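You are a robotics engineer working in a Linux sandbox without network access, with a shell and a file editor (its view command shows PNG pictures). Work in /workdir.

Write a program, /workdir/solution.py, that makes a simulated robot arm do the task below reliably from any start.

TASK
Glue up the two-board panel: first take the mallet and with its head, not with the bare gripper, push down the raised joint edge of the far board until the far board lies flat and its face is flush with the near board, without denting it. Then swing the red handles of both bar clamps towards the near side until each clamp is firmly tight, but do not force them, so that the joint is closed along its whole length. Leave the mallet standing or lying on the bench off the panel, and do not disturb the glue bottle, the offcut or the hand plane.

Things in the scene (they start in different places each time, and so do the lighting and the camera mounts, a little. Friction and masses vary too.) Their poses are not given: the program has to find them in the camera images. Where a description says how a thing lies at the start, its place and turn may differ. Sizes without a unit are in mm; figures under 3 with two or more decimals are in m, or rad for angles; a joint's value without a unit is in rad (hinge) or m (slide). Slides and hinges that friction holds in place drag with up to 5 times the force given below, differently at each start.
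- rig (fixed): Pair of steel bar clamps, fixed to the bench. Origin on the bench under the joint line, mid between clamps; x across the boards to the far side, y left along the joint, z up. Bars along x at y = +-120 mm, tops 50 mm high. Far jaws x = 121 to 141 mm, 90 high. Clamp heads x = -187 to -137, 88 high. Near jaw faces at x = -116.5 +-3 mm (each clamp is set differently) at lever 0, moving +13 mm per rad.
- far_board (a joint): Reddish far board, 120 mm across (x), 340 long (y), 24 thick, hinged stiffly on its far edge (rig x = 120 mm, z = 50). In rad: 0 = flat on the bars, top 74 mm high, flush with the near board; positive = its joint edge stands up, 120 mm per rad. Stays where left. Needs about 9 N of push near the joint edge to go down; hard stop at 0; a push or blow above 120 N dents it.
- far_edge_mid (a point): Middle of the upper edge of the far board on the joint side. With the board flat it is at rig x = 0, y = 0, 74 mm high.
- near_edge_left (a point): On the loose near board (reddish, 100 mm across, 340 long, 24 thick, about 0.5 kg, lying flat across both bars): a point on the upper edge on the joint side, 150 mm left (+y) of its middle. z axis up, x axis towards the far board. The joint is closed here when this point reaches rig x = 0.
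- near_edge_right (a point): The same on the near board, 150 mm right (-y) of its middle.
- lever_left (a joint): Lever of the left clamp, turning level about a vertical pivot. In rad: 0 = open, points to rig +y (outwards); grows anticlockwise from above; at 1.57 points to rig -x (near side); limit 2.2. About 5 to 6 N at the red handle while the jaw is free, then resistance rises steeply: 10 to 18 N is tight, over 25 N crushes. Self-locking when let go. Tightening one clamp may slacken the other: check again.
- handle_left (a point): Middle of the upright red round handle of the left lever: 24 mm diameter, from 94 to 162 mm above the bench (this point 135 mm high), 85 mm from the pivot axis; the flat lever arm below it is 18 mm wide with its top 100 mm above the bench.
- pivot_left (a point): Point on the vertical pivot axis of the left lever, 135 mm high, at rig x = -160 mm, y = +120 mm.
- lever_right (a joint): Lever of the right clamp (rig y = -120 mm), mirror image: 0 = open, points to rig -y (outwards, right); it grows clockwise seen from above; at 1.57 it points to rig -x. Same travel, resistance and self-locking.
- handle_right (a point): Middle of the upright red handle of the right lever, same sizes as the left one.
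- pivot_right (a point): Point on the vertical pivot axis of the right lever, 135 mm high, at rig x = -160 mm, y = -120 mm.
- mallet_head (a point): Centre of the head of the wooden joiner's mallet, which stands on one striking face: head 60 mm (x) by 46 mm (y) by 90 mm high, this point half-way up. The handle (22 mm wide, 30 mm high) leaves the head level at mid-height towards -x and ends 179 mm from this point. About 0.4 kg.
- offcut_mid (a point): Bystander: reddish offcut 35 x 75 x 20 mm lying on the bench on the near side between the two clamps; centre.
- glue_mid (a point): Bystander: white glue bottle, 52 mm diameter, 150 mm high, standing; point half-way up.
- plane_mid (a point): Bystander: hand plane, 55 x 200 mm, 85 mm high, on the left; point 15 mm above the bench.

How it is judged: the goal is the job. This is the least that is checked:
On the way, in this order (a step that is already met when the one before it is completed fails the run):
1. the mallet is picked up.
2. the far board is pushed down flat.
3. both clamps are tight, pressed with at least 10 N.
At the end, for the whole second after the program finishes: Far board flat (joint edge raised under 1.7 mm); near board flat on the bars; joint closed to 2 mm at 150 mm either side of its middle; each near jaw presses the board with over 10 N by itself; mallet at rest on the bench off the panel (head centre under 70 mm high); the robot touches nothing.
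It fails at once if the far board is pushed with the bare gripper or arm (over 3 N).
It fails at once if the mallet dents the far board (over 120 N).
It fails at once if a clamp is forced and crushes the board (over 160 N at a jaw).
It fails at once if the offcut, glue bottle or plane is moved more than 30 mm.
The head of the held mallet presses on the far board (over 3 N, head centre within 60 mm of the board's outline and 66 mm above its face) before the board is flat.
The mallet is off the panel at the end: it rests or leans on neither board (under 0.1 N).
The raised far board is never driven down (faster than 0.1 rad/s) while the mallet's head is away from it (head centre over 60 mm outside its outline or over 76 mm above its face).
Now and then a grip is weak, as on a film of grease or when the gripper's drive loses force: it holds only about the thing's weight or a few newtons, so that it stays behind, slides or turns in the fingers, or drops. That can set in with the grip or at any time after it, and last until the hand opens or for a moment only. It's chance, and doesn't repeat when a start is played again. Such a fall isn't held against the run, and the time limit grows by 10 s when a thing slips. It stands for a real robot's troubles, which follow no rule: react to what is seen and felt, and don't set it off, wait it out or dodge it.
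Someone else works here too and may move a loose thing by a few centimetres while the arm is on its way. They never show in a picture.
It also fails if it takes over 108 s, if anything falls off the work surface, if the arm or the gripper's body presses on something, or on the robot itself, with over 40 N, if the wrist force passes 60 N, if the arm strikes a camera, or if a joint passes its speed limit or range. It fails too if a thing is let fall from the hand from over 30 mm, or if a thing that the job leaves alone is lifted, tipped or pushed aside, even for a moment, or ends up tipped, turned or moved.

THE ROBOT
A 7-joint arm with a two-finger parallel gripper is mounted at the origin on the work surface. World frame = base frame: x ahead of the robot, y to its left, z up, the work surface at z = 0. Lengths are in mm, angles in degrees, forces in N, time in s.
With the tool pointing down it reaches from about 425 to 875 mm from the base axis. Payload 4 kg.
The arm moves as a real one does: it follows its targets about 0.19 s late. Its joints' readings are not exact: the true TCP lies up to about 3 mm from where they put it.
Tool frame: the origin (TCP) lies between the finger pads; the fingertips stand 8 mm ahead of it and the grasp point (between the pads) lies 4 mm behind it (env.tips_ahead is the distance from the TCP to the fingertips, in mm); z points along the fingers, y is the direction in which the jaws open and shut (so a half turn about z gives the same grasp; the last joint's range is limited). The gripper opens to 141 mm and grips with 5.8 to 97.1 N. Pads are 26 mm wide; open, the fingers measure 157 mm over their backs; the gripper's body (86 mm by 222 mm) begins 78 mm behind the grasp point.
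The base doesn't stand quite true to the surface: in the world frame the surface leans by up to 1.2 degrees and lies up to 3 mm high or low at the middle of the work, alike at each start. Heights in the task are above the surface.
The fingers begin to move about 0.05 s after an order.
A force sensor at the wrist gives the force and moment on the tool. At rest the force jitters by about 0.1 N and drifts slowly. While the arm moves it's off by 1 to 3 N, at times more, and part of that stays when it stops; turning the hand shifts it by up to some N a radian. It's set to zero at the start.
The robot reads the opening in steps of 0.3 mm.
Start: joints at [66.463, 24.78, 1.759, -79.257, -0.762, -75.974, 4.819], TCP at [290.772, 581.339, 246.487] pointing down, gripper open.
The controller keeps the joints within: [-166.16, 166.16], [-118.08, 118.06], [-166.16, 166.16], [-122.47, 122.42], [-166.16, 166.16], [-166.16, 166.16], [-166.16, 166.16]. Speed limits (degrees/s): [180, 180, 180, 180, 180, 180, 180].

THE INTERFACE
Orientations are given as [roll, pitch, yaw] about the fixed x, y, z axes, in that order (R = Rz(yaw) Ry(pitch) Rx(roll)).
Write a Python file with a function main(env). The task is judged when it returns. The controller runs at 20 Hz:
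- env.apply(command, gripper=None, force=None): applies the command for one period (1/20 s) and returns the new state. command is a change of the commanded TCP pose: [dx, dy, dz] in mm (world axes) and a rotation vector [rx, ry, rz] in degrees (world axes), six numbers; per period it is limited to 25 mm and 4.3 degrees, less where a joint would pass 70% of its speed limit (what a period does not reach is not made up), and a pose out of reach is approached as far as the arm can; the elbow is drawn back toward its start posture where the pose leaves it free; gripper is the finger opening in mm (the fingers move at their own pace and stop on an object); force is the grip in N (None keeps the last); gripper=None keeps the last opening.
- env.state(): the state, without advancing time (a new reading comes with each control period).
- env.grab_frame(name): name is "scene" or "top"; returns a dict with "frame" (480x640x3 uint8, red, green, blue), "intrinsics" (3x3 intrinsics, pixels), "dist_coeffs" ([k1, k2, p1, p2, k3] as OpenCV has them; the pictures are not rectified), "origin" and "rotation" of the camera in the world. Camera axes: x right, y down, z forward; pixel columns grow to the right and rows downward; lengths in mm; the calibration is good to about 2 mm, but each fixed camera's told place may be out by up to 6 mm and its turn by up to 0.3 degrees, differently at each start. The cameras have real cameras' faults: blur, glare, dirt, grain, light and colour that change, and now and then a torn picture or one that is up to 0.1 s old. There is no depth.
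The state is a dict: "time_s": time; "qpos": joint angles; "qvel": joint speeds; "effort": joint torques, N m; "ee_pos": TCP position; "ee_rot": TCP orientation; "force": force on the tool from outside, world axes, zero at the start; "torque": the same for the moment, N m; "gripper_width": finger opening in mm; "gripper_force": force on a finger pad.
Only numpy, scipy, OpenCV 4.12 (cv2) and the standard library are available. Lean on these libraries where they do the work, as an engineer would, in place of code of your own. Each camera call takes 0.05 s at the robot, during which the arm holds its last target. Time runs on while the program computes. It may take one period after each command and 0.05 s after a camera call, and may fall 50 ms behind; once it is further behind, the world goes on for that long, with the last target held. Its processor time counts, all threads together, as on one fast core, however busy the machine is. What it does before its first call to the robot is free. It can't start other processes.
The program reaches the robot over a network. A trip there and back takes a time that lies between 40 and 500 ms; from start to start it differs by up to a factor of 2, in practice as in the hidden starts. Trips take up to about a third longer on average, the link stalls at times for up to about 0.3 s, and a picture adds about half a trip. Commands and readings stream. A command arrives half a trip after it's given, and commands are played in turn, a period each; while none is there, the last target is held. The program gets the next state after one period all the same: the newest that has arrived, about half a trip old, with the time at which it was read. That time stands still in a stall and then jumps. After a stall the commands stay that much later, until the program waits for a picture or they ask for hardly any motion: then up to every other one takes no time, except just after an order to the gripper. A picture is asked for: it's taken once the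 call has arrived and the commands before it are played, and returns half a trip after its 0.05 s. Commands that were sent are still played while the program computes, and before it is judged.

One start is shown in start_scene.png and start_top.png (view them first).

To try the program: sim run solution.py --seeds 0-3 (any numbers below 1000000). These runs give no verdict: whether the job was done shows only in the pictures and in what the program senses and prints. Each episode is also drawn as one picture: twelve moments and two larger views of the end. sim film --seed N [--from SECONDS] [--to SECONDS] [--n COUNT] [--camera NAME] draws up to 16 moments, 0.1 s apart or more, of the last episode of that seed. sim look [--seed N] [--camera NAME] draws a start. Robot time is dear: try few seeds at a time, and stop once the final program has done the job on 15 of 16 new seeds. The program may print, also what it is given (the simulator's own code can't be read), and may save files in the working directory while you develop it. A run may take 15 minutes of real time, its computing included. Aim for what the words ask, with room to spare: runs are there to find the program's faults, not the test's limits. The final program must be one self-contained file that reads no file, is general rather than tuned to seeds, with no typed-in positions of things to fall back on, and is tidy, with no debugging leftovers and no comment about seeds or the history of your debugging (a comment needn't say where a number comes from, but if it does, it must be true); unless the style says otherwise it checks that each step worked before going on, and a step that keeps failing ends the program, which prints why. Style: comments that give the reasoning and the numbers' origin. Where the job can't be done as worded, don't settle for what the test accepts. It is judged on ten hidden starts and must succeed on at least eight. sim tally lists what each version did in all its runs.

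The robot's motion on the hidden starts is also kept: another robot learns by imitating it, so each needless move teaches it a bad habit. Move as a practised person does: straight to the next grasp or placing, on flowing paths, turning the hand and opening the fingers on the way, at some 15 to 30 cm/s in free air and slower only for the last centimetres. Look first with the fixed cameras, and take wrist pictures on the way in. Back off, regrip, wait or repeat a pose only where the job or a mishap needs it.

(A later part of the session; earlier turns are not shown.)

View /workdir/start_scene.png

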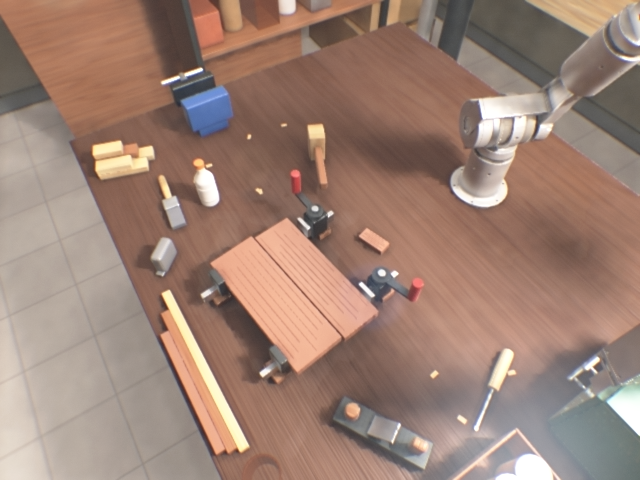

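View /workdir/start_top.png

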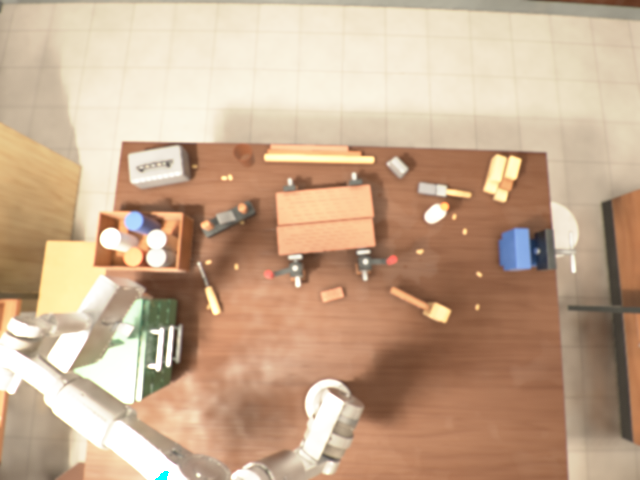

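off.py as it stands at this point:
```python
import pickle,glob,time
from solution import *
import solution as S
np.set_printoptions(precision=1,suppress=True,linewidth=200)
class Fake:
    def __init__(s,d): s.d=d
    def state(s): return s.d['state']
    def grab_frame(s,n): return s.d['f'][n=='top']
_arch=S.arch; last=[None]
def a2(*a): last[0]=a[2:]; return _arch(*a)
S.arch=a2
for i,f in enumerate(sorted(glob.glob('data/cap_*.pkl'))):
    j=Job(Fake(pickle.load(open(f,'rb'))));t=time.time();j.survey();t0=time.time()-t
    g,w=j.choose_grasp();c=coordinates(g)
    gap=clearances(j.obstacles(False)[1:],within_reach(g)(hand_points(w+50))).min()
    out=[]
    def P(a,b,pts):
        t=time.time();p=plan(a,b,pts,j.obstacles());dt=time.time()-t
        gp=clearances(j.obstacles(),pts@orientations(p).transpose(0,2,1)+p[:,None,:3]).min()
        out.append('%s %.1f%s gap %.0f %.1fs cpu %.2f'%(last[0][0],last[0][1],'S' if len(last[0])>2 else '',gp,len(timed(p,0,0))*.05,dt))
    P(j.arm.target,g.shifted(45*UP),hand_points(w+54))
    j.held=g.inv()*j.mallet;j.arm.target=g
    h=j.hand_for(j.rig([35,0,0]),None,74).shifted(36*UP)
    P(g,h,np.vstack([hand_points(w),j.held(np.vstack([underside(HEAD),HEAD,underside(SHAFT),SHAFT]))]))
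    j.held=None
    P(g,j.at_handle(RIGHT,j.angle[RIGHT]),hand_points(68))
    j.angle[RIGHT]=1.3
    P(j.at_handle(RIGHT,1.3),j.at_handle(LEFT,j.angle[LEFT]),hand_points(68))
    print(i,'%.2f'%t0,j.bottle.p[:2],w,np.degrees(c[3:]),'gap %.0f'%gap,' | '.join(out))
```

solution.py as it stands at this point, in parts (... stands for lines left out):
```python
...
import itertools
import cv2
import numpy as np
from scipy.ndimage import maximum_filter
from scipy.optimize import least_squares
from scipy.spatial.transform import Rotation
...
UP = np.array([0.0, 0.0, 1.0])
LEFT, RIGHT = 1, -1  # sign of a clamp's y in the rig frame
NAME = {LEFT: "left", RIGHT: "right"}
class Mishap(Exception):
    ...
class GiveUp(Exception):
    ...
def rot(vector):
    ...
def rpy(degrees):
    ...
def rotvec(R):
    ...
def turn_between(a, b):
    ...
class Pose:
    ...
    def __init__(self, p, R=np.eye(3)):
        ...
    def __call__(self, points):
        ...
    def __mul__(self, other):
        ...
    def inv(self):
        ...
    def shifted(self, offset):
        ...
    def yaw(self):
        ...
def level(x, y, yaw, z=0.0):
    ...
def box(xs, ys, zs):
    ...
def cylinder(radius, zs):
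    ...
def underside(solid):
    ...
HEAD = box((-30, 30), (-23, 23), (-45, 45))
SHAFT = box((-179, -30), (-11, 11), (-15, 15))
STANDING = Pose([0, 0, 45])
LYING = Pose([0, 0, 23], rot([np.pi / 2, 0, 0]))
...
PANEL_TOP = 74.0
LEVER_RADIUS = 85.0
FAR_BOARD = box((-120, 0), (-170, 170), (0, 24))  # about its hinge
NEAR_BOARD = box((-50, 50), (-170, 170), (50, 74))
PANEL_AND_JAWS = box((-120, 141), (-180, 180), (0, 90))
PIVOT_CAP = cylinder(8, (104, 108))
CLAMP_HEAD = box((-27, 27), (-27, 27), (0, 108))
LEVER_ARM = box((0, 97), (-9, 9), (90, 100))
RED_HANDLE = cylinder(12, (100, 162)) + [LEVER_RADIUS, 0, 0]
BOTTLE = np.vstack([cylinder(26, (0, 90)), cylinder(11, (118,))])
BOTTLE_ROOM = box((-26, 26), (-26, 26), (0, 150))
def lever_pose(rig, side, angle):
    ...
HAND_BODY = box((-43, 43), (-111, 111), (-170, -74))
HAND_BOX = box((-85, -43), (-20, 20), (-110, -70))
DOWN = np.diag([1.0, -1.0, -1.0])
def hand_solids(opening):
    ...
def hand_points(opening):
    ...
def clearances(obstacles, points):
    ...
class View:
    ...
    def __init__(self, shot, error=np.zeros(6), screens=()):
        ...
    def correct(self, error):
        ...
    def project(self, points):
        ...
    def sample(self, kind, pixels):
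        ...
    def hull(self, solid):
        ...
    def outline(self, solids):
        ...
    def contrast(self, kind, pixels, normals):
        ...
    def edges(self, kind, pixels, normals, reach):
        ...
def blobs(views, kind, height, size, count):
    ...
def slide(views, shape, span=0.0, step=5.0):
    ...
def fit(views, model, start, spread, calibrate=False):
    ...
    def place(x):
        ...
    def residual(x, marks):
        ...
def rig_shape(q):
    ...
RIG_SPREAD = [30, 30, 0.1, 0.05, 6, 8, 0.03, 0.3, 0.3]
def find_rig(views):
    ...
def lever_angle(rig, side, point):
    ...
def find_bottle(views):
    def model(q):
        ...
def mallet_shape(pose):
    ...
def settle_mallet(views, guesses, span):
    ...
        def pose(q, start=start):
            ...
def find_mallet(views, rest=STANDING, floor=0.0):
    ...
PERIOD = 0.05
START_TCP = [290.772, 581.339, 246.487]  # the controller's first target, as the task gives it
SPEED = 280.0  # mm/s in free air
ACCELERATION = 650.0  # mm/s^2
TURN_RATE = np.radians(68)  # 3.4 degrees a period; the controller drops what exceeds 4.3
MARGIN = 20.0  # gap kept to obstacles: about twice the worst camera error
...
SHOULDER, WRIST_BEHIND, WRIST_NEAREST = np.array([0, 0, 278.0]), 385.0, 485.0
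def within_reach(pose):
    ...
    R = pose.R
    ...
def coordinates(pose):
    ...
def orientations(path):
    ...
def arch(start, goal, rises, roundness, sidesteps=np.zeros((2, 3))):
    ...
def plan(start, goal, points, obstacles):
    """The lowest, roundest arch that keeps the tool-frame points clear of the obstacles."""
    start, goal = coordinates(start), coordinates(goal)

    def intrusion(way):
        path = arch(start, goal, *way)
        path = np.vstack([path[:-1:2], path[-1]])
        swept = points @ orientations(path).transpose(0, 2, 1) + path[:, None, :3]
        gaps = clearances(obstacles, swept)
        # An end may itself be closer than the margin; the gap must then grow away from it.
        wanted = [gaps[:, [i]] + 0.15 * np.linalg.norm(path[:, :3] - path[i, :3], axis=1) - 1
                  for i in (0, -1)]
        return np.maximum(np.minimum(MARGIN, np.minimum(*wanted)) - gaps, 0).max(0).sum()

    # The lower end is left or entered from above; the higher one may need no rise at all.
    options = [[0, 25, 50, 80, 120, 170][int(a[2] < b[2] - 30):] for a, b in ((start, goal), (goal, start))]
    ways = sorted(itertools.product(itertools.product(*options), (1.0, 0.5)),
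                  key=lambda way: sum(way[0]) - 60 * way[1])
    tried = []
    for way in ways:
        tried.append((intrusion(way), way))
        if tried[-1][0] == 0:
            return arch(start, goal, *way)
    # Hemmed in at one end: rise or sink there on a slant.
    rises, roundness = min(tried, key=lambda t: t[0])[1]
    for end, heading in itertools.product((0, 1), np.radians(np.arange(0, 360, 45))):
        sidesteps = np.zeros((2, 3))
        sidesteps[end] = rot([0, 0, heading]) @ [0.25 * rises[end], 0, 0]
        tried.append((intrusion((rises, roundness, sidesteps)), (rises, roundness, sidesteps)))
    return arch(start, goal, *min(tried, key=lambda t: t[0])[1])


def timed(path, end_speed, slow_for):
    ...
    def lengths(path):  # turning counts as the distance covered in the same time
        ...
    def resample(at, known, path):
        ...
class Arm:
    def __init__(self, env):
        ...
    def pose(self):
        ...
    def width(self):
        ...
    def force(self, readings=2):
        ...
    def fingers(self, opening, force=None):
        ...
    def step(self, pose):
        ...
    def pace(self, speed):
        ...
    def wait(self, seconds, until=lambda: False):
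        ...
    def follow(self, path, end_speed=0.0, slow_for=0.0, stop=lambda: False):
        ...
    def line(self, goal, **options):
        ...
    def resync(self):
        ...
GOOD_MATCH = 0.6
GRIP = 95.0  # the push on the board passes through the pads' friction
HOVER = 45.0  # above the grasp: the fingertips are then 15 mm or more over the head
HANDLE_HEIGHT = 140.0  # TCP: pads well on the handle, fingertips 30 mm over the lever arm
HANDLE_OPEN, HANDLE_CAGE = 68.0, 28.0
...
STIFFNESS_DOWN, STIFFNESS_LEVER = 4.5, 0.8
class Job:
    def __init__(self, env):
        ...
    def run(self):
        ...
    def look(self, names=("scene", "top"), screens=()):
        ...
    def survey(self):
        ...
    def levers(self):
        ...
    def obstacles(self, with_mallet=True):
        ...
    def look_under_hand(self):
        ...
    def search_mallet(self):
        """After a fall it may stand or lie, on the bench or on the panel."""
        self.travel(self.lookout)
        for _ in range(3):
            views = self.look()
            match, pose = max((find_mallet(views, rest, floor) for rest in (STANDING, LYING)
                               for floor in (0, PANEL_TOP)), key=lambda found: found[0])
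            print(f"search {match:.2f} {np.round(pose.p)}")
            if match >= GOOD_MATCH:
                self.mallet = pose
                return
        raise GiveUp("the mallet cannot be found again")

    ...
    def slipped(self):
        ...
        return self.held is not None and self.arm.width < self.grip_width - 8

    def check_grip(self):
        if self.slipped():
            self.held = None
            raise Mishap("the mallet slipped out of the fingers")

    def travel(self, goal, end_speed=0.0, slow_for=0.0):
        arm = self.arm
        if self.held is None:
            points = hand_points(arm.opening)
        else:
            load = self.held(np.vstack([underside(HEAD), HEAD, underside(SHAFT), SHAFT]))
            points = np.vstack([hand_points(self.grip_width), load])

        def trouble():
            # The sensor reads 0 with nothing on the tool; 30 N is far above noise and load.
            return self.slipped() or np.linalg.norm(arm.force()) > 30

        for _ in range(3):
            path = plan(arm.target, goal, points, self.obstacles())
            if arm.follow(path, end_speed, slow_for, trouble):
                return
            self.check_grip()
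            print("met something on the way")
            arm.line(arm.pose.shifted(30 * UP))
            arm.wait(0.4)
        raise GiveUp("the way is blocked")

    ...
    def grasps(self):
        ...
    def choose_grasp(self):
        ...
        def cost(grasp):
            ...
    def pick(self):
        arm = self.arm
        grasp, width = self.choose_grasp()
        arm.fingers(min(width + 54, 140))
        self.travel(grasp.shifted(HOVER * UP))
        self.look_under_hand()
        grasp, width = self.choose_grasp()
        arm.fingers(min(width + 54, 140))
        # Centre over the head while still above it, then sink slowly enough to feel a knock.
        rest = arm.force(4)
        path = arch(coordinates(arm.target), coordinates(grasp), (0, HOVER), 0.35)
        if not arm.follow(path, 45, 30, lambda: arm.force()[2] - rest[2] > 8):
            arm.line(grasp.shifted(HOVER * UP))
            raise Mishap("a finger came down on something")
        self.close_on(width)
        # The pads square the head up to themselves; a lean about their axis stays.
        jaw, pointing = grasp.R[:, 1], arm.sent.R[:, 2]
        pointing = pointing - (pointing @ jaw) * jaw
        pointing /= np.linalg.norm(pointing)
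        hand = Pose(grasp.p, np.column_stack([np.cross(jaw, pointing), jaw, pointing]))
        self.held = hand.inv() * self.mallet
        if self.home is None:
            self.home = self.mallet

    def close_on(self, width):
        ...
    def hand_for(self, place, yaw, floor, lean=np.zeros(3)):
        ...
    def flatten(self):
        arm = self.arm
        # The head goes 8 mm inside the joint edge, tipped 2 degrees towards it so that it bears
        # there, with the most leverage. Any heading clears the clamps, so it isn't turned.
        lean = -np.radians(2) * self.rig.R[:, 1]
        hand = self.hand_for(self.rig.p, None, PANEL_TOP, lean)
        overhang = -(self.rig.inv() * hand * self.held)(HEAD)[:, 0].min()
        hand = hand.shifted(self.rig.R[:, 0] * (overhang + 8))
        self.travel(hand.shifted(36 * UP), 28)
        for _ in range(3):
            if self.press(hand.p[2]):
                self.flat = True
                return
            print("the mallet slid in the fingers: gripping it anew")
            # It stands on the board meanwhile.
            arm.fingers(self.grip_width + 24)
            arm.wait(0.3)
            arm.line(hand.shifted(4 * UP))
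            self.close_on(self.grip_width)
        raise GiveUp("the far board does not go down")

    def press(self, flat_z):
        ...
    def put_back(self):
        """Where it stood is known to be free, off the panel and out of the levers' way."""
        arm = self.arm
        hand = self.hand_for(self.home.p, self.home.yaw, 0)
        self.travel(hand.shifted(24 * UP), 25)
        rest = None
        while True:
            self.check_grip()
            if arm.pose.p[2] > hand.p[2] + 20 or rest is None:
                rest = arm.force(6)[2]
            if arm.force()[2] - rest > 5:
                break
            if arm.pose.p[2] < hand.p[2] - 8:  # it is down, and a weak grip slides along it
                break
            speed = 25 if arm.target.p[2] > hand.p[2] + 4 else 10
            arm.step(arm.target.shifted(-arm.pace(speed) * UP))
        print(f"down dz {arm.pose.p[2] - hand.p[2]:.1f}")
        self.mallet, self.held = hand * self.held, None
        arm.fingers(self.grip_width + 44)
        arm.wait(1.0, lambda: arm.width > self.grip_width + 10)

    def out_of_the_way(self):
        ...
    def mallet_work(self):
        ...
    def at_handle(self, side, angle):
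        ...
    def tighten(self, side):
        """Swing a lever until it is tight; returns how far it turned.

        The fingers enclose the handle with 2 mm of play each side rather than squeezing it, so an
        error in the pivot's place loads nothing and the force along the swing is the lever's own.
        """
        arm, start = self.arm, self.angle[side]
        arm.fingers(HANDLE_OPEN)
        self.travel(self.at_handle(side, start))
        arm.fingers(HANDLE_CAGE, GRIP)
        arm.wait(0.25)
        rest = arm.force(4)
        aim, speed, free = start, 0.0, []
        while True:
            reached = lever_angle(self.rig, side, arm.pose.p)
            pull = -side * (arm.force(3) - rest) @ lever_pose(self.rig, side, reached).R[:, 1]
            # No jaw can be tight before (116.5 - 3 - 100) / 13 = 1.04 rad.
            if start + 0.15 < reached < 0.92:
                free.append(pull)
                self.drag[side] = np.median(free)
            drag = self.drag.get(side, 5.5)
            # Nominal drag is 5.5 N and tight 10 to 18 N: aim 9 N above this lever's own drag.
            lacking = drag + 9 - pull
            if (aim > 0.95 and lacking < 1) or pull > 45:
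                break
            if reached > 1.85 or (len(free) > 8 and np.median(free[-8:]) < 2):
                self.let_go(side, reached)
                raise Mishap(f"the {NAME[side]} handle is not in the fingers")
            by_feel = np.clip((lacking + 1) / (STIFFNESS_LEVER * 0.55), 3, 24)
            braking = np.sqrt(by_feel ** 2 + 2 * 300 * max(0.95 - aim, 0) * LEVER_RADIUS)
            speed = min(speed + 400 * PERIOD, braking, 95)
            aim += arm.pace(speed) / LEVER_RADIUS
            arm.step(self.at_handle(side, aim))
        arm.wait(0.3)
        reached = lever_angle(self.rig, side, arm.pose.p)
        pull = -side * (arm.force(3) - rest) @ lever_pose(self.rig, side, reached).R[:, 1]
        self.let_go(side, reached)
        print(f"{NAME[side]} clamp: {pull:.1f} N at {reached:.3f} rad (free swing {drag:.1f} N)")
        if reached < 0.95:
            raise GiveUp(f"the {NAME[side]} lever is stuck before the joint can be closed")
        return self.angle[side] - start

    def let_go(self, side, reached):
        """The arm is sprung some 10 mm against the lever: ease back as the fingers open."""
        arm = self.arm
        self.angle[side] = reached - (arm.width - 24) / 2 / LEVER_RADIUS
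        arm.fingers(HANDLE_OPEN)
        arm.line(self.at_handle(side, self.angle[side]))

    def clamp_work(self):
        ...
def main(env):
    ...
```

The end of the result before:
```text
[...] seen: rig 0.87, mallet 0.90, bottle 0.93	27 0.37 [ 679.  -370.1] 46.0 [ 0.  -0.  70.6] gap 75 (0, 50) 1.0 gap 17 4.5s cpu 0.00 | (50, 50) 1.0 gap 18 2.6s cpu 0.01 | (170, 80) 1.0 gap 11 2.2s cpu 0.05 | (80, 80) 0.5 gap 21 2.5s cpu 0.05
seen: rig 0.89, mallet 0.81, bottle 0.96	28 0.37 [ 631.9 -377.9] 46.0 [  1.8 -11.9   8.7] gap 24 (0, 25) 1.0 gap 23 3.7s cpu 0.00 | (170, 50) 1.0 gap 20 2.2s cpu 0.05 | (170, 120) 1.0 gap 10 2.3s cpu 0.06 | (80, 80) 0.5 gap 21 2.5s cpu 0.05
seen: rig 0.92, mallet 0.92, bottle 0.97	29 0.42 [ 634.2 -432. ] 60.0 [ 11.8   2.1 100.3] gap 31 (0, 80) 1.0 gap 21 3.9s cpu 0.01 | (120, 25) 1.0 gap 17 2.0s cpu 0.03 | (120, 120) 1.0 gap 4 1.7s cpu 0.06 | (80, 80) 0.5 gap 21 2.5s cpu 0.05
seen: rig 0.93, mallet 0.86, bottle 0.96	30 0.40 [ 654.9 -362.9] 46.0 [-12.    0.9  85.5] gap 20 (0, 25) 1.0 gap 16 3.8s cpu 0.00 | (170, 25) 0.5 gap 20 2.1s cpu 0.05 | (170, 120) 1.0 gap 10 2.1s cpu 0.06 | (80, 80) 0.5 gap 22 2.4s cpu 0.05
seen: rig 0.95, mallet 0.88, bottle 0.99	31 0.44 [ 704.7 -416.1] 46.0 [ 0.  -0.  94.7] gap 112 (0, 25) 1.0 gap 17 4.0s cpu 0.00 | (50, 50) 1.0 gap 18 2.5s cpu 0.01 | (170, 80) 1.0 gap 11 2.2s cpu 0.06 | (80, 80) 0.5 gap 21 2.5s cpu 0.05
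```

```bash
cd /workdir; python3 - <<'E'
s=open('solution.py').read()
def rep(a,b):
    global s
    assert s.count(a)==1,a
    s=s.replace(a,b)
rep('''        # An end may itself be closer than the margin; the gap must then grow away from it.
        wanted = [gaps[:, [i]] + 0.15 * np.linalg.norm(path[:, :3] - path[i, :3], axis=1) - 1
''','''        # An end may itself be closer than the margin. Going straight up or down is safe there,
        # but the gap must grow with any sideways travel.
        wanted = [gaps[:, [i]] + 0.3 * np.linalg.norm(path[:, :2] - path[i, :2], axis=1) - 3
''')
rep('''    options = [[0, 25, 50, 80, 120, 170][int(a[2] < b[2] - 30):] for a, b in ((start, goal), (goal, start))]
    ways = sorted(itertools.product(itertools.product(*options), (1.0, 0.5)),
                  key=lambda way: sum(way[0]) - 60 * way[1])
''','''    options = [[0, 30, 60, 85, 115, 150, 190][int(a[2] < b[2] + 30):]
               for a, b in ((start, goal), (goal, start))]
    ways = sorted(itertools.product(itertools.product(*options), (1.0, 0.5)),
                  key=lambda way: sum(way[0]) + max(start[2] + way[0][0], goal[2] + way[0][1]) - 60 * way[1])
''')
rep('''    def travel(self, goal, end_speed=0.0, slow_for=0.0):
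        arm = self.arm
        if self.held is None:
            points = hand_points(arm.opening)
''','''    def travel(self, goal, opening=None, end_speed=0.0):
        """Move through free air; the fingers take their new opening once clear of the start."""
        arm, start = self.arm, self.arm.target.p
        if self.held is None:
            points = np.unique(np.vstack([hand_points(arm.opening), hand_points(opening)]), axis=0)
''')
rep('''        def trouble():
''','''        def trouble():
            if opening not in (None, arm.opening) and np.linalg.norm(arm.target.p - start) > 45:
                arm.fingers(opening)
''')
rep('''            if arm.follow(path, end_speed, slow_for, trouble):
''','''            if arm.follow(path, end_speed, stop=trouble):
''')
rep('''        arm.fingers(min(width + 54, 140))
        self.travel(grasp.shifted(HOVER * UP))
''','''        self.travel(grasp.shifted(HOVER * UP), min(width + 54, 140))
''')
rep("self.travel(self.lookout)","self.travel(self.lookout, 100)")
rep("hand.shifted(36 * UP), 28)","hand.shifted(36 * UP), end_speed=28)")
rep("hand.shifted(24 * UP), 25)","hand.shifted(24 * UP), end_speed=25)")
rep('''        arm.fingers(HANDLE_OPEN)
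        self.travel(self.at_handle(side, start))
''','''        self.travel(self.at_handle(side, start), HANDLE_OPEN)
''')
open('solution.py','w').write(s)
E
sed -i 's/j.angle\[RIGHT\]),hand_points(68)/j.angle[RIGHT]),np.vstack([hand_points(68),hand_points(w+44)])/' off.py
OMP_NUM_THREADS=1 python3 off.py | grep -v seen | cut -d']' -f3; cat solution.py wrap.py > dev.py; sim run dev.py --seeds 0-3
```

```text
 gap 67 (0, 60) 1.0 gap 18 4.0s cpu 0.00 | (115, 0) 1.0 gap 20 2.4s cpu 0.01 | (60, 85) 0.5 gap 4 2.3s cpu 0.06 | (85, 85) 0.5 gap 21 2.5s cpu 0.02
 gap 29 (0, 85) 1.0 gap 27 3.8s cpu 0.01 | (190, 60) 1.0 gap 20 2.7s cpu 0.06 | (115, 85) 1.0 gap 10 2.3s cpu 0.06 | (85, 85) 0.5 gap 21 2.6s cpu 0.02
 gap 48 (0, 60) 1.0 gap 19 4.0s cpu 0.00 | (150, 30) 1.0 gap 20 2.8s cpu 0.04 | (60, 85) 0.5 gap 11 3.1s cpu 0.07 | (85, 85) 0.5 gap 21 2.6s cpu 0.02
 gap 31 (0, 30) 1.0 gap 27 3.6s cpu 0.00 | (190, 60) 0.5 gap 20 2.7s cpu 0.07 | (60, 85) 1.0 gap 3 1.4s cpu 0.05 | (85, 85) 0.5 gap 21 2.5s cpu 0.02
 gap 45 (0, 30) 1.0 gap 26 3.9s cpu 0.00 | (190, 85) 1.0 gap 20 3.1s cpu 0.07 | (60, 85) 0.5 gap 10 3.0s cpu 0.06 | (85, 60) 0.5 gap 19 2.5s cpu 0.02
 gap 155 (0, 30) 1.0 gap 20 4.5s cpu 0.00 | (150, 0) 1.0 gap 19 3.5s cpu 0.02 | (60, 0) 0.5 gap 10 2.3s cpu 0.01 | (85, 85) 0.5 gap 21 2.5s cpu 0.02
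 gap 88 (0, 60) 1.0 gap 20 3.9s cpu 0.00 | (115, 0) 1.0 gap 20 2.5s cpu 0.01 | (60, 85) 0.5 gap 11 2.7s cpu 0.06 | (85, 85) 0.5 gap 21 2.6s cpu 0.02
 gap 21 (0, 30) 1.0 gap 22 3.8s cpu 0.00 | (115, 0) 0.5 gap 20 2.5s cpu 0.02 | (60, 85) 0.5 gap 11 1.8s cpu 0.06 | (85, 60) 0.5 gap 19 2.5s cpu 0.02
 gap 25 (0, 85) 1.0 gap 19 4.1s cpu 0.00 | (150, 30) 1.0 gap 12 2.4s cpu 0.03 | (115, 85) 1.0 gap 10 1.8s cpu 0.07 | (85, 85) 0.5 gap 21 2.6s cpu 0.02
 gap 34 (0, 30) 1.0 gap 22 3.7s cpu 0.00 | (190, 0) 1.0 gap 20 2.5s cpu 0.04 | (85, 115) 1.0 gap 4 1.9s cpu 0.07 | (85, 60) 0.5 gap 19 2.4s cpu 0.02
 gap 69 (0, 60) 1.0 gap 19 3.9s cpu 0.00 | (190, 85) 1.0 gap 20 2.9s cpu 0.07 | (30, 85) 0.5 gap 3 1.6s cpu 0.04 | (85, 60) 0.5 gap 19 2.5s cpu 0.02
 gap 103 (0, 60) 1.0 gap 19 4.2s cpu 0.00 | (190, 115) 1.0S gap 18 3.2s cpu 0.12 | (60, 0) 0.5 gap 11 1.4s cpu 0.01 | (85, 60) 0.5 gap 19 2.5s cpu 0.02
 gap 92 (0, 30) 1.0 gap 26 4.0s cpu 0.00 | (190, 85) 1.0 gap 20 3.3s cpu 0.06 | (60, 85) 0.5 gap 10 3.1s cpu 0.05 | (85, 85) 0.5 gap 21 2.5s cpu 0.02
 gap 177 (0, 60) 1.0 gap 27 4.2s cpu 0.00 | (85, 85) 1.0 gap 19 3.1s cpu 0.04 | (60, 85) 0.5 gap 10 2.4s cpu 0.06 | (85, 60) 0.5 gap 19 2.5s cpu 0.02
 gap 186 (0, 30) 0.5 gap 18 4.2s cpu 0.00 | (150, 60) 0.5 gap 8 3.5s cpu 0.05 | (60, 85) 0.5 gap 11 3.2s cpu 0.06 | (85, 60) 0.5 gap 19 2.6s cpu 0.02
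 gap 27 (0, 30) 1.0 gap 26 3.7s cpu 0.00 | (190, 85) 0.5 gap 20 2.8s cpu 0.08 | (60, 85) 1.0 gap 10 1.4s cpu 0.05 | (85, 85) 0.5 gap 21 2.5s cpu 0.02
 gap 46 (0, 60) 1.0 gap 21 3.9s cpu 0.00 | (190, 60) 0.5 gap 20 2.9s cpu 0.07 | (60, 85) 0.5 gap 4 1.7s cpu 0.06 | (85, 60) 0.5 gap 19 2.4s cpu 0.02
 gap 58 (0, 30) 1.0 gap 22 3.4s cpu 0.00 | (115, 0) 1.0 gap 20 2.2s cpu 0.01 | (85, 85) 1.0 gap 10 1.6s cpu 0.06 | (85, 60) 0.5 gap 19 2.5s cpu 0.02
 gap 35 (0, 85) 1.0 gap 27 3.9s cpu 0.01 | (190, 0) 1.0 gap 19 2.4s cpu 0.05 | (85, 115) 1.0 gap 9 2.4s cpu 0.08 | (85, 60) 0.5 gap 19 2.5s cpu 0.02
 gap 23 (0, 60) 1.0 gap 19 3.9s cpu 0.00 | (190, 85) 0.5 gap 20 2.8s cpu 0.08 | (115, 60) 1.0 gap 4 1.5s cpu 0.05 | (85, 85) 0.5 gap 21 2.6s cpu 0.02
 gap 35 (0, 30) 1.0 gap 26 4.0s cpu 0.00 | (150, 60) 1.0 gap 19 2.4s cpu 0.04 | (85, 85) 0.5 gap 11 2.3s cpu 0.06 | (85, 60) 0.5 gap 19 2.4s cpu 0.02
 gap 34 (0, 85) 1.0 gap 27 3.9s cpu 0.01 | (115, 0) 1.0 gap 20 2.3s cpu 0.01 | (85, 85) 0.5 gap 11 2.6s cpu 0.07 | (85, 60) 0.5 gap 19 2.5s cpu 0.02
 gap 157 (0, 60) 1.0 gap 23 3.9s cpu 0.00 | (190, 85) 1.0 gap 20 3.2s cpu 0.07 | (60, 85) 0.5 gap 11 2.0s cpu 0.06 | (85, 60) 0.5 gap 19 2.6s cpu 0.02
 gap 30 (0, 85) 0.5 gap 23 4.0s cpu 0.01 | (115, 0) 0.5 gap 20 2.1s cpu 0.02 | (115, 85) 0.5 gap 11 1.6s cpu 0.08 | (85, 85) 0.5 gap 21 2.5s cpu 0.02
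 gap 141 (0, 30) 1.0 gap 27 4.0s cpu 0.00 | (190, 190) 0.5S gap 20 3.5s cpu 0.11 | (60, 0) 0.5 gap 11 1.5s cpu 0.01 | (85, 60) 0.5 gap 19 2.5s cpu 0.02
 gap 50 (0, 60) 1.0 gap 19 3.7s cpu 0.00 | (190, 85) 0.5 gap 20 2.9s cpu 0.08 | (60, 85) 0.5 gap 4 2.0s cpu 0.06 | (85, 60) 0.5 gap 19 2.4s cpu 0.02
 gap 26 (0, 85) 0.5 gap 23 3.7s cpu 0.01 | (115, 0) 0.5 gap 20 2.1s cpu 0.02 | (115, 85) 0.5 gap 11 1.6s cpu 0.08 | (85, 85) 0.5 gap 21 2.5s cpu 0.02
 gap 75 (0, 60) 1.0 gap 25 4.5s cpu 0.00 | (115, 0) 1.0 gap 20 2.8s cpu 0.01 | (85, 85) 1.0 gap 10 2.0s cpu 0.06 | (85, 85) 0.5 gap 21 2.5s cpu 0.02
 gap 24 (0, 30) 1.0 gap 23 3.7s cpu 0.00 | (150, 60) 1.0 gap 19 2.2s cpu 0.04 | (115, 85) 0.5 gap 11 2.1s cpu 0.08 | (85, 85) 0.5 gap 21 2.5s cpu 0.02
 gap 31 (0, 85) 1.0 gap 22 3.9s cpu 0.00 | (115, 0) 0.5 gap 20 2.0s cpu 0.02 | (85, 85) 0.5 gap 4 1.5s cpu 0.06 | (85, 60) 0.5 gap 19 2.5s cpu 0.02
 gap 20 (0, 30) 1.0 gap 19 3.8s cpu 0.00 | (190, 0) 0.5 gap 20 2.1s cpu 0.05 | (115, 85) 0.5 gap 11 1.8s cpu 0.08 | (85, 60) 0.5 gap 20 2.4s cpu 0.02
 gap 112 (0, 30) 1.0 gap 17 4.0s cpu 0.00 | (115, 0) 1.0 gap 20 2.7s cpu 0.01 | (85, 85) 1.0 gap 10 1.9s cpu 0.05 | (85, 85) 0.5 gap 21 2.5s cpu 0.02
seed 0: ran (38.35 s, 0.3 s of it while the program computed)
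  peaks (forces smoothed over 0.04 s; joint_speed as a share of its limit): {'wrist_N': 27.1, 'joint_speed': 0.56}
  printed:
    0.0 seen: rig 0.91, mallet 0.95, bottle 0.99
    4.4 under hand 0.95 moved [-1. -1.  0.] -1
    13.2 far board on its stop: 26 N; dz -4.2 drag 8.7
    17.7 down dz 3.8
    24.1 right clamp: 18.1 N at 1.418 rad (free swing 6.9 N)
    31.8 left clamp: 18.6 N at 1.533 rad (free swing 7.8 N)
    36.0 right clamp: 19.3 N at 1.464 rad (free swing 6.9 N)
    36.6 done
    tag 627_33
seed 1: ran (37.9 s, 0.33 s of it while the program computed)
  peaks (forces smoothed over 0.04 s; joint_speed as a share of its limit): {'wrist_N': 23.16, 'joint_speed': 0.54}
  printed:
    0.0 seen: rig 0.90, mallet 0.89, bottle 0.92
    4.5 under hand 0.80 moved [-0. -1.  0.] 2
    13.4 far board on its stop: 26 N; dz -4.2 drag 8.6
    17.4 down dz 3.7
    25.1 right clamp: 16.8 N at 1.502 rad (free swing 6.6 N)
    31.8 left clamp: 17.7 N at 1.352 rad (free swing 7.0 N)
    35.7 right clamp: 17.9 N at 1.527 rad (free swing 6.6 N)
    36.3 done
    tag 609_69
seed 2: ran (38.71 s, 0.29 s of it while the program computed)
  peaks (forces smoothed over 0.04 s; joint_speed as a share of its limit): {'wrist_N': 22.86, 'joint_speed': 0.57}; upsets: ['mallet was moved 19 mm at 4.4 s']
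  printed:
    0.0 seen: rig 0.95, mallet 0.93, bottle 0.99
    4.7 under hand 0.90 moved [ 15. -10.   0.] -1
    13.5 far board on its stop: 26 N; dz -3.9 drag 8.8
    17.8 down dz 1.4
    26.1 right clamp: 18.4 N at 1.626 rad (free swing 7.1 N)
    32.4 left clamp: 16.8 N at 1.278 rad (free swing 6.2 N)
    36.5 right clamp: 18.4 N at 1.661 rad (free swing 7.1 N)
    37.1 done
    tag 604_68
seed 3: ran (38.86 s, 0.28 s of it while the program computed)
  peaks (forces smoothed over 0.04 s; joint_speed as a share of its limit): {'wrist_N': 24.35, 'joint_speed': 0.55}; upsets: ['mallet was moved 25 mm at 3.8 s']
  printed:
    0.0 seen: rig 0.93, mallet 0.92, bottle 0.97
    4.7 under hand 0.91 moved [-13.  20.   0.] -1
    13.8 far board on its stop: 26 N; dz -5.2 drag 8.6
    18.2 down dz 3.0
    25.6 right clamp: 15.0 N at 1.291 rad (free swing 6.1 N)
    32.6 left clamp: 17.5 N at 1.418 rad (free swing 7.7 N)
    36.6 right clamp: 16.9 N at 1.302 rad (free swing 6.1 N)
    37.3 done
    tag 627_74
seed 0 drawn, picture: /workdir/pics/film_38_0.png
seed 1 drawn, picture: /workdir/pics/film_38_1.png
seed 2 drawn, picture: /workdir/pics/film_38_2.png
seed 3 drawn, picture: /workdir/pics/film_38_3.png
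4 run
```

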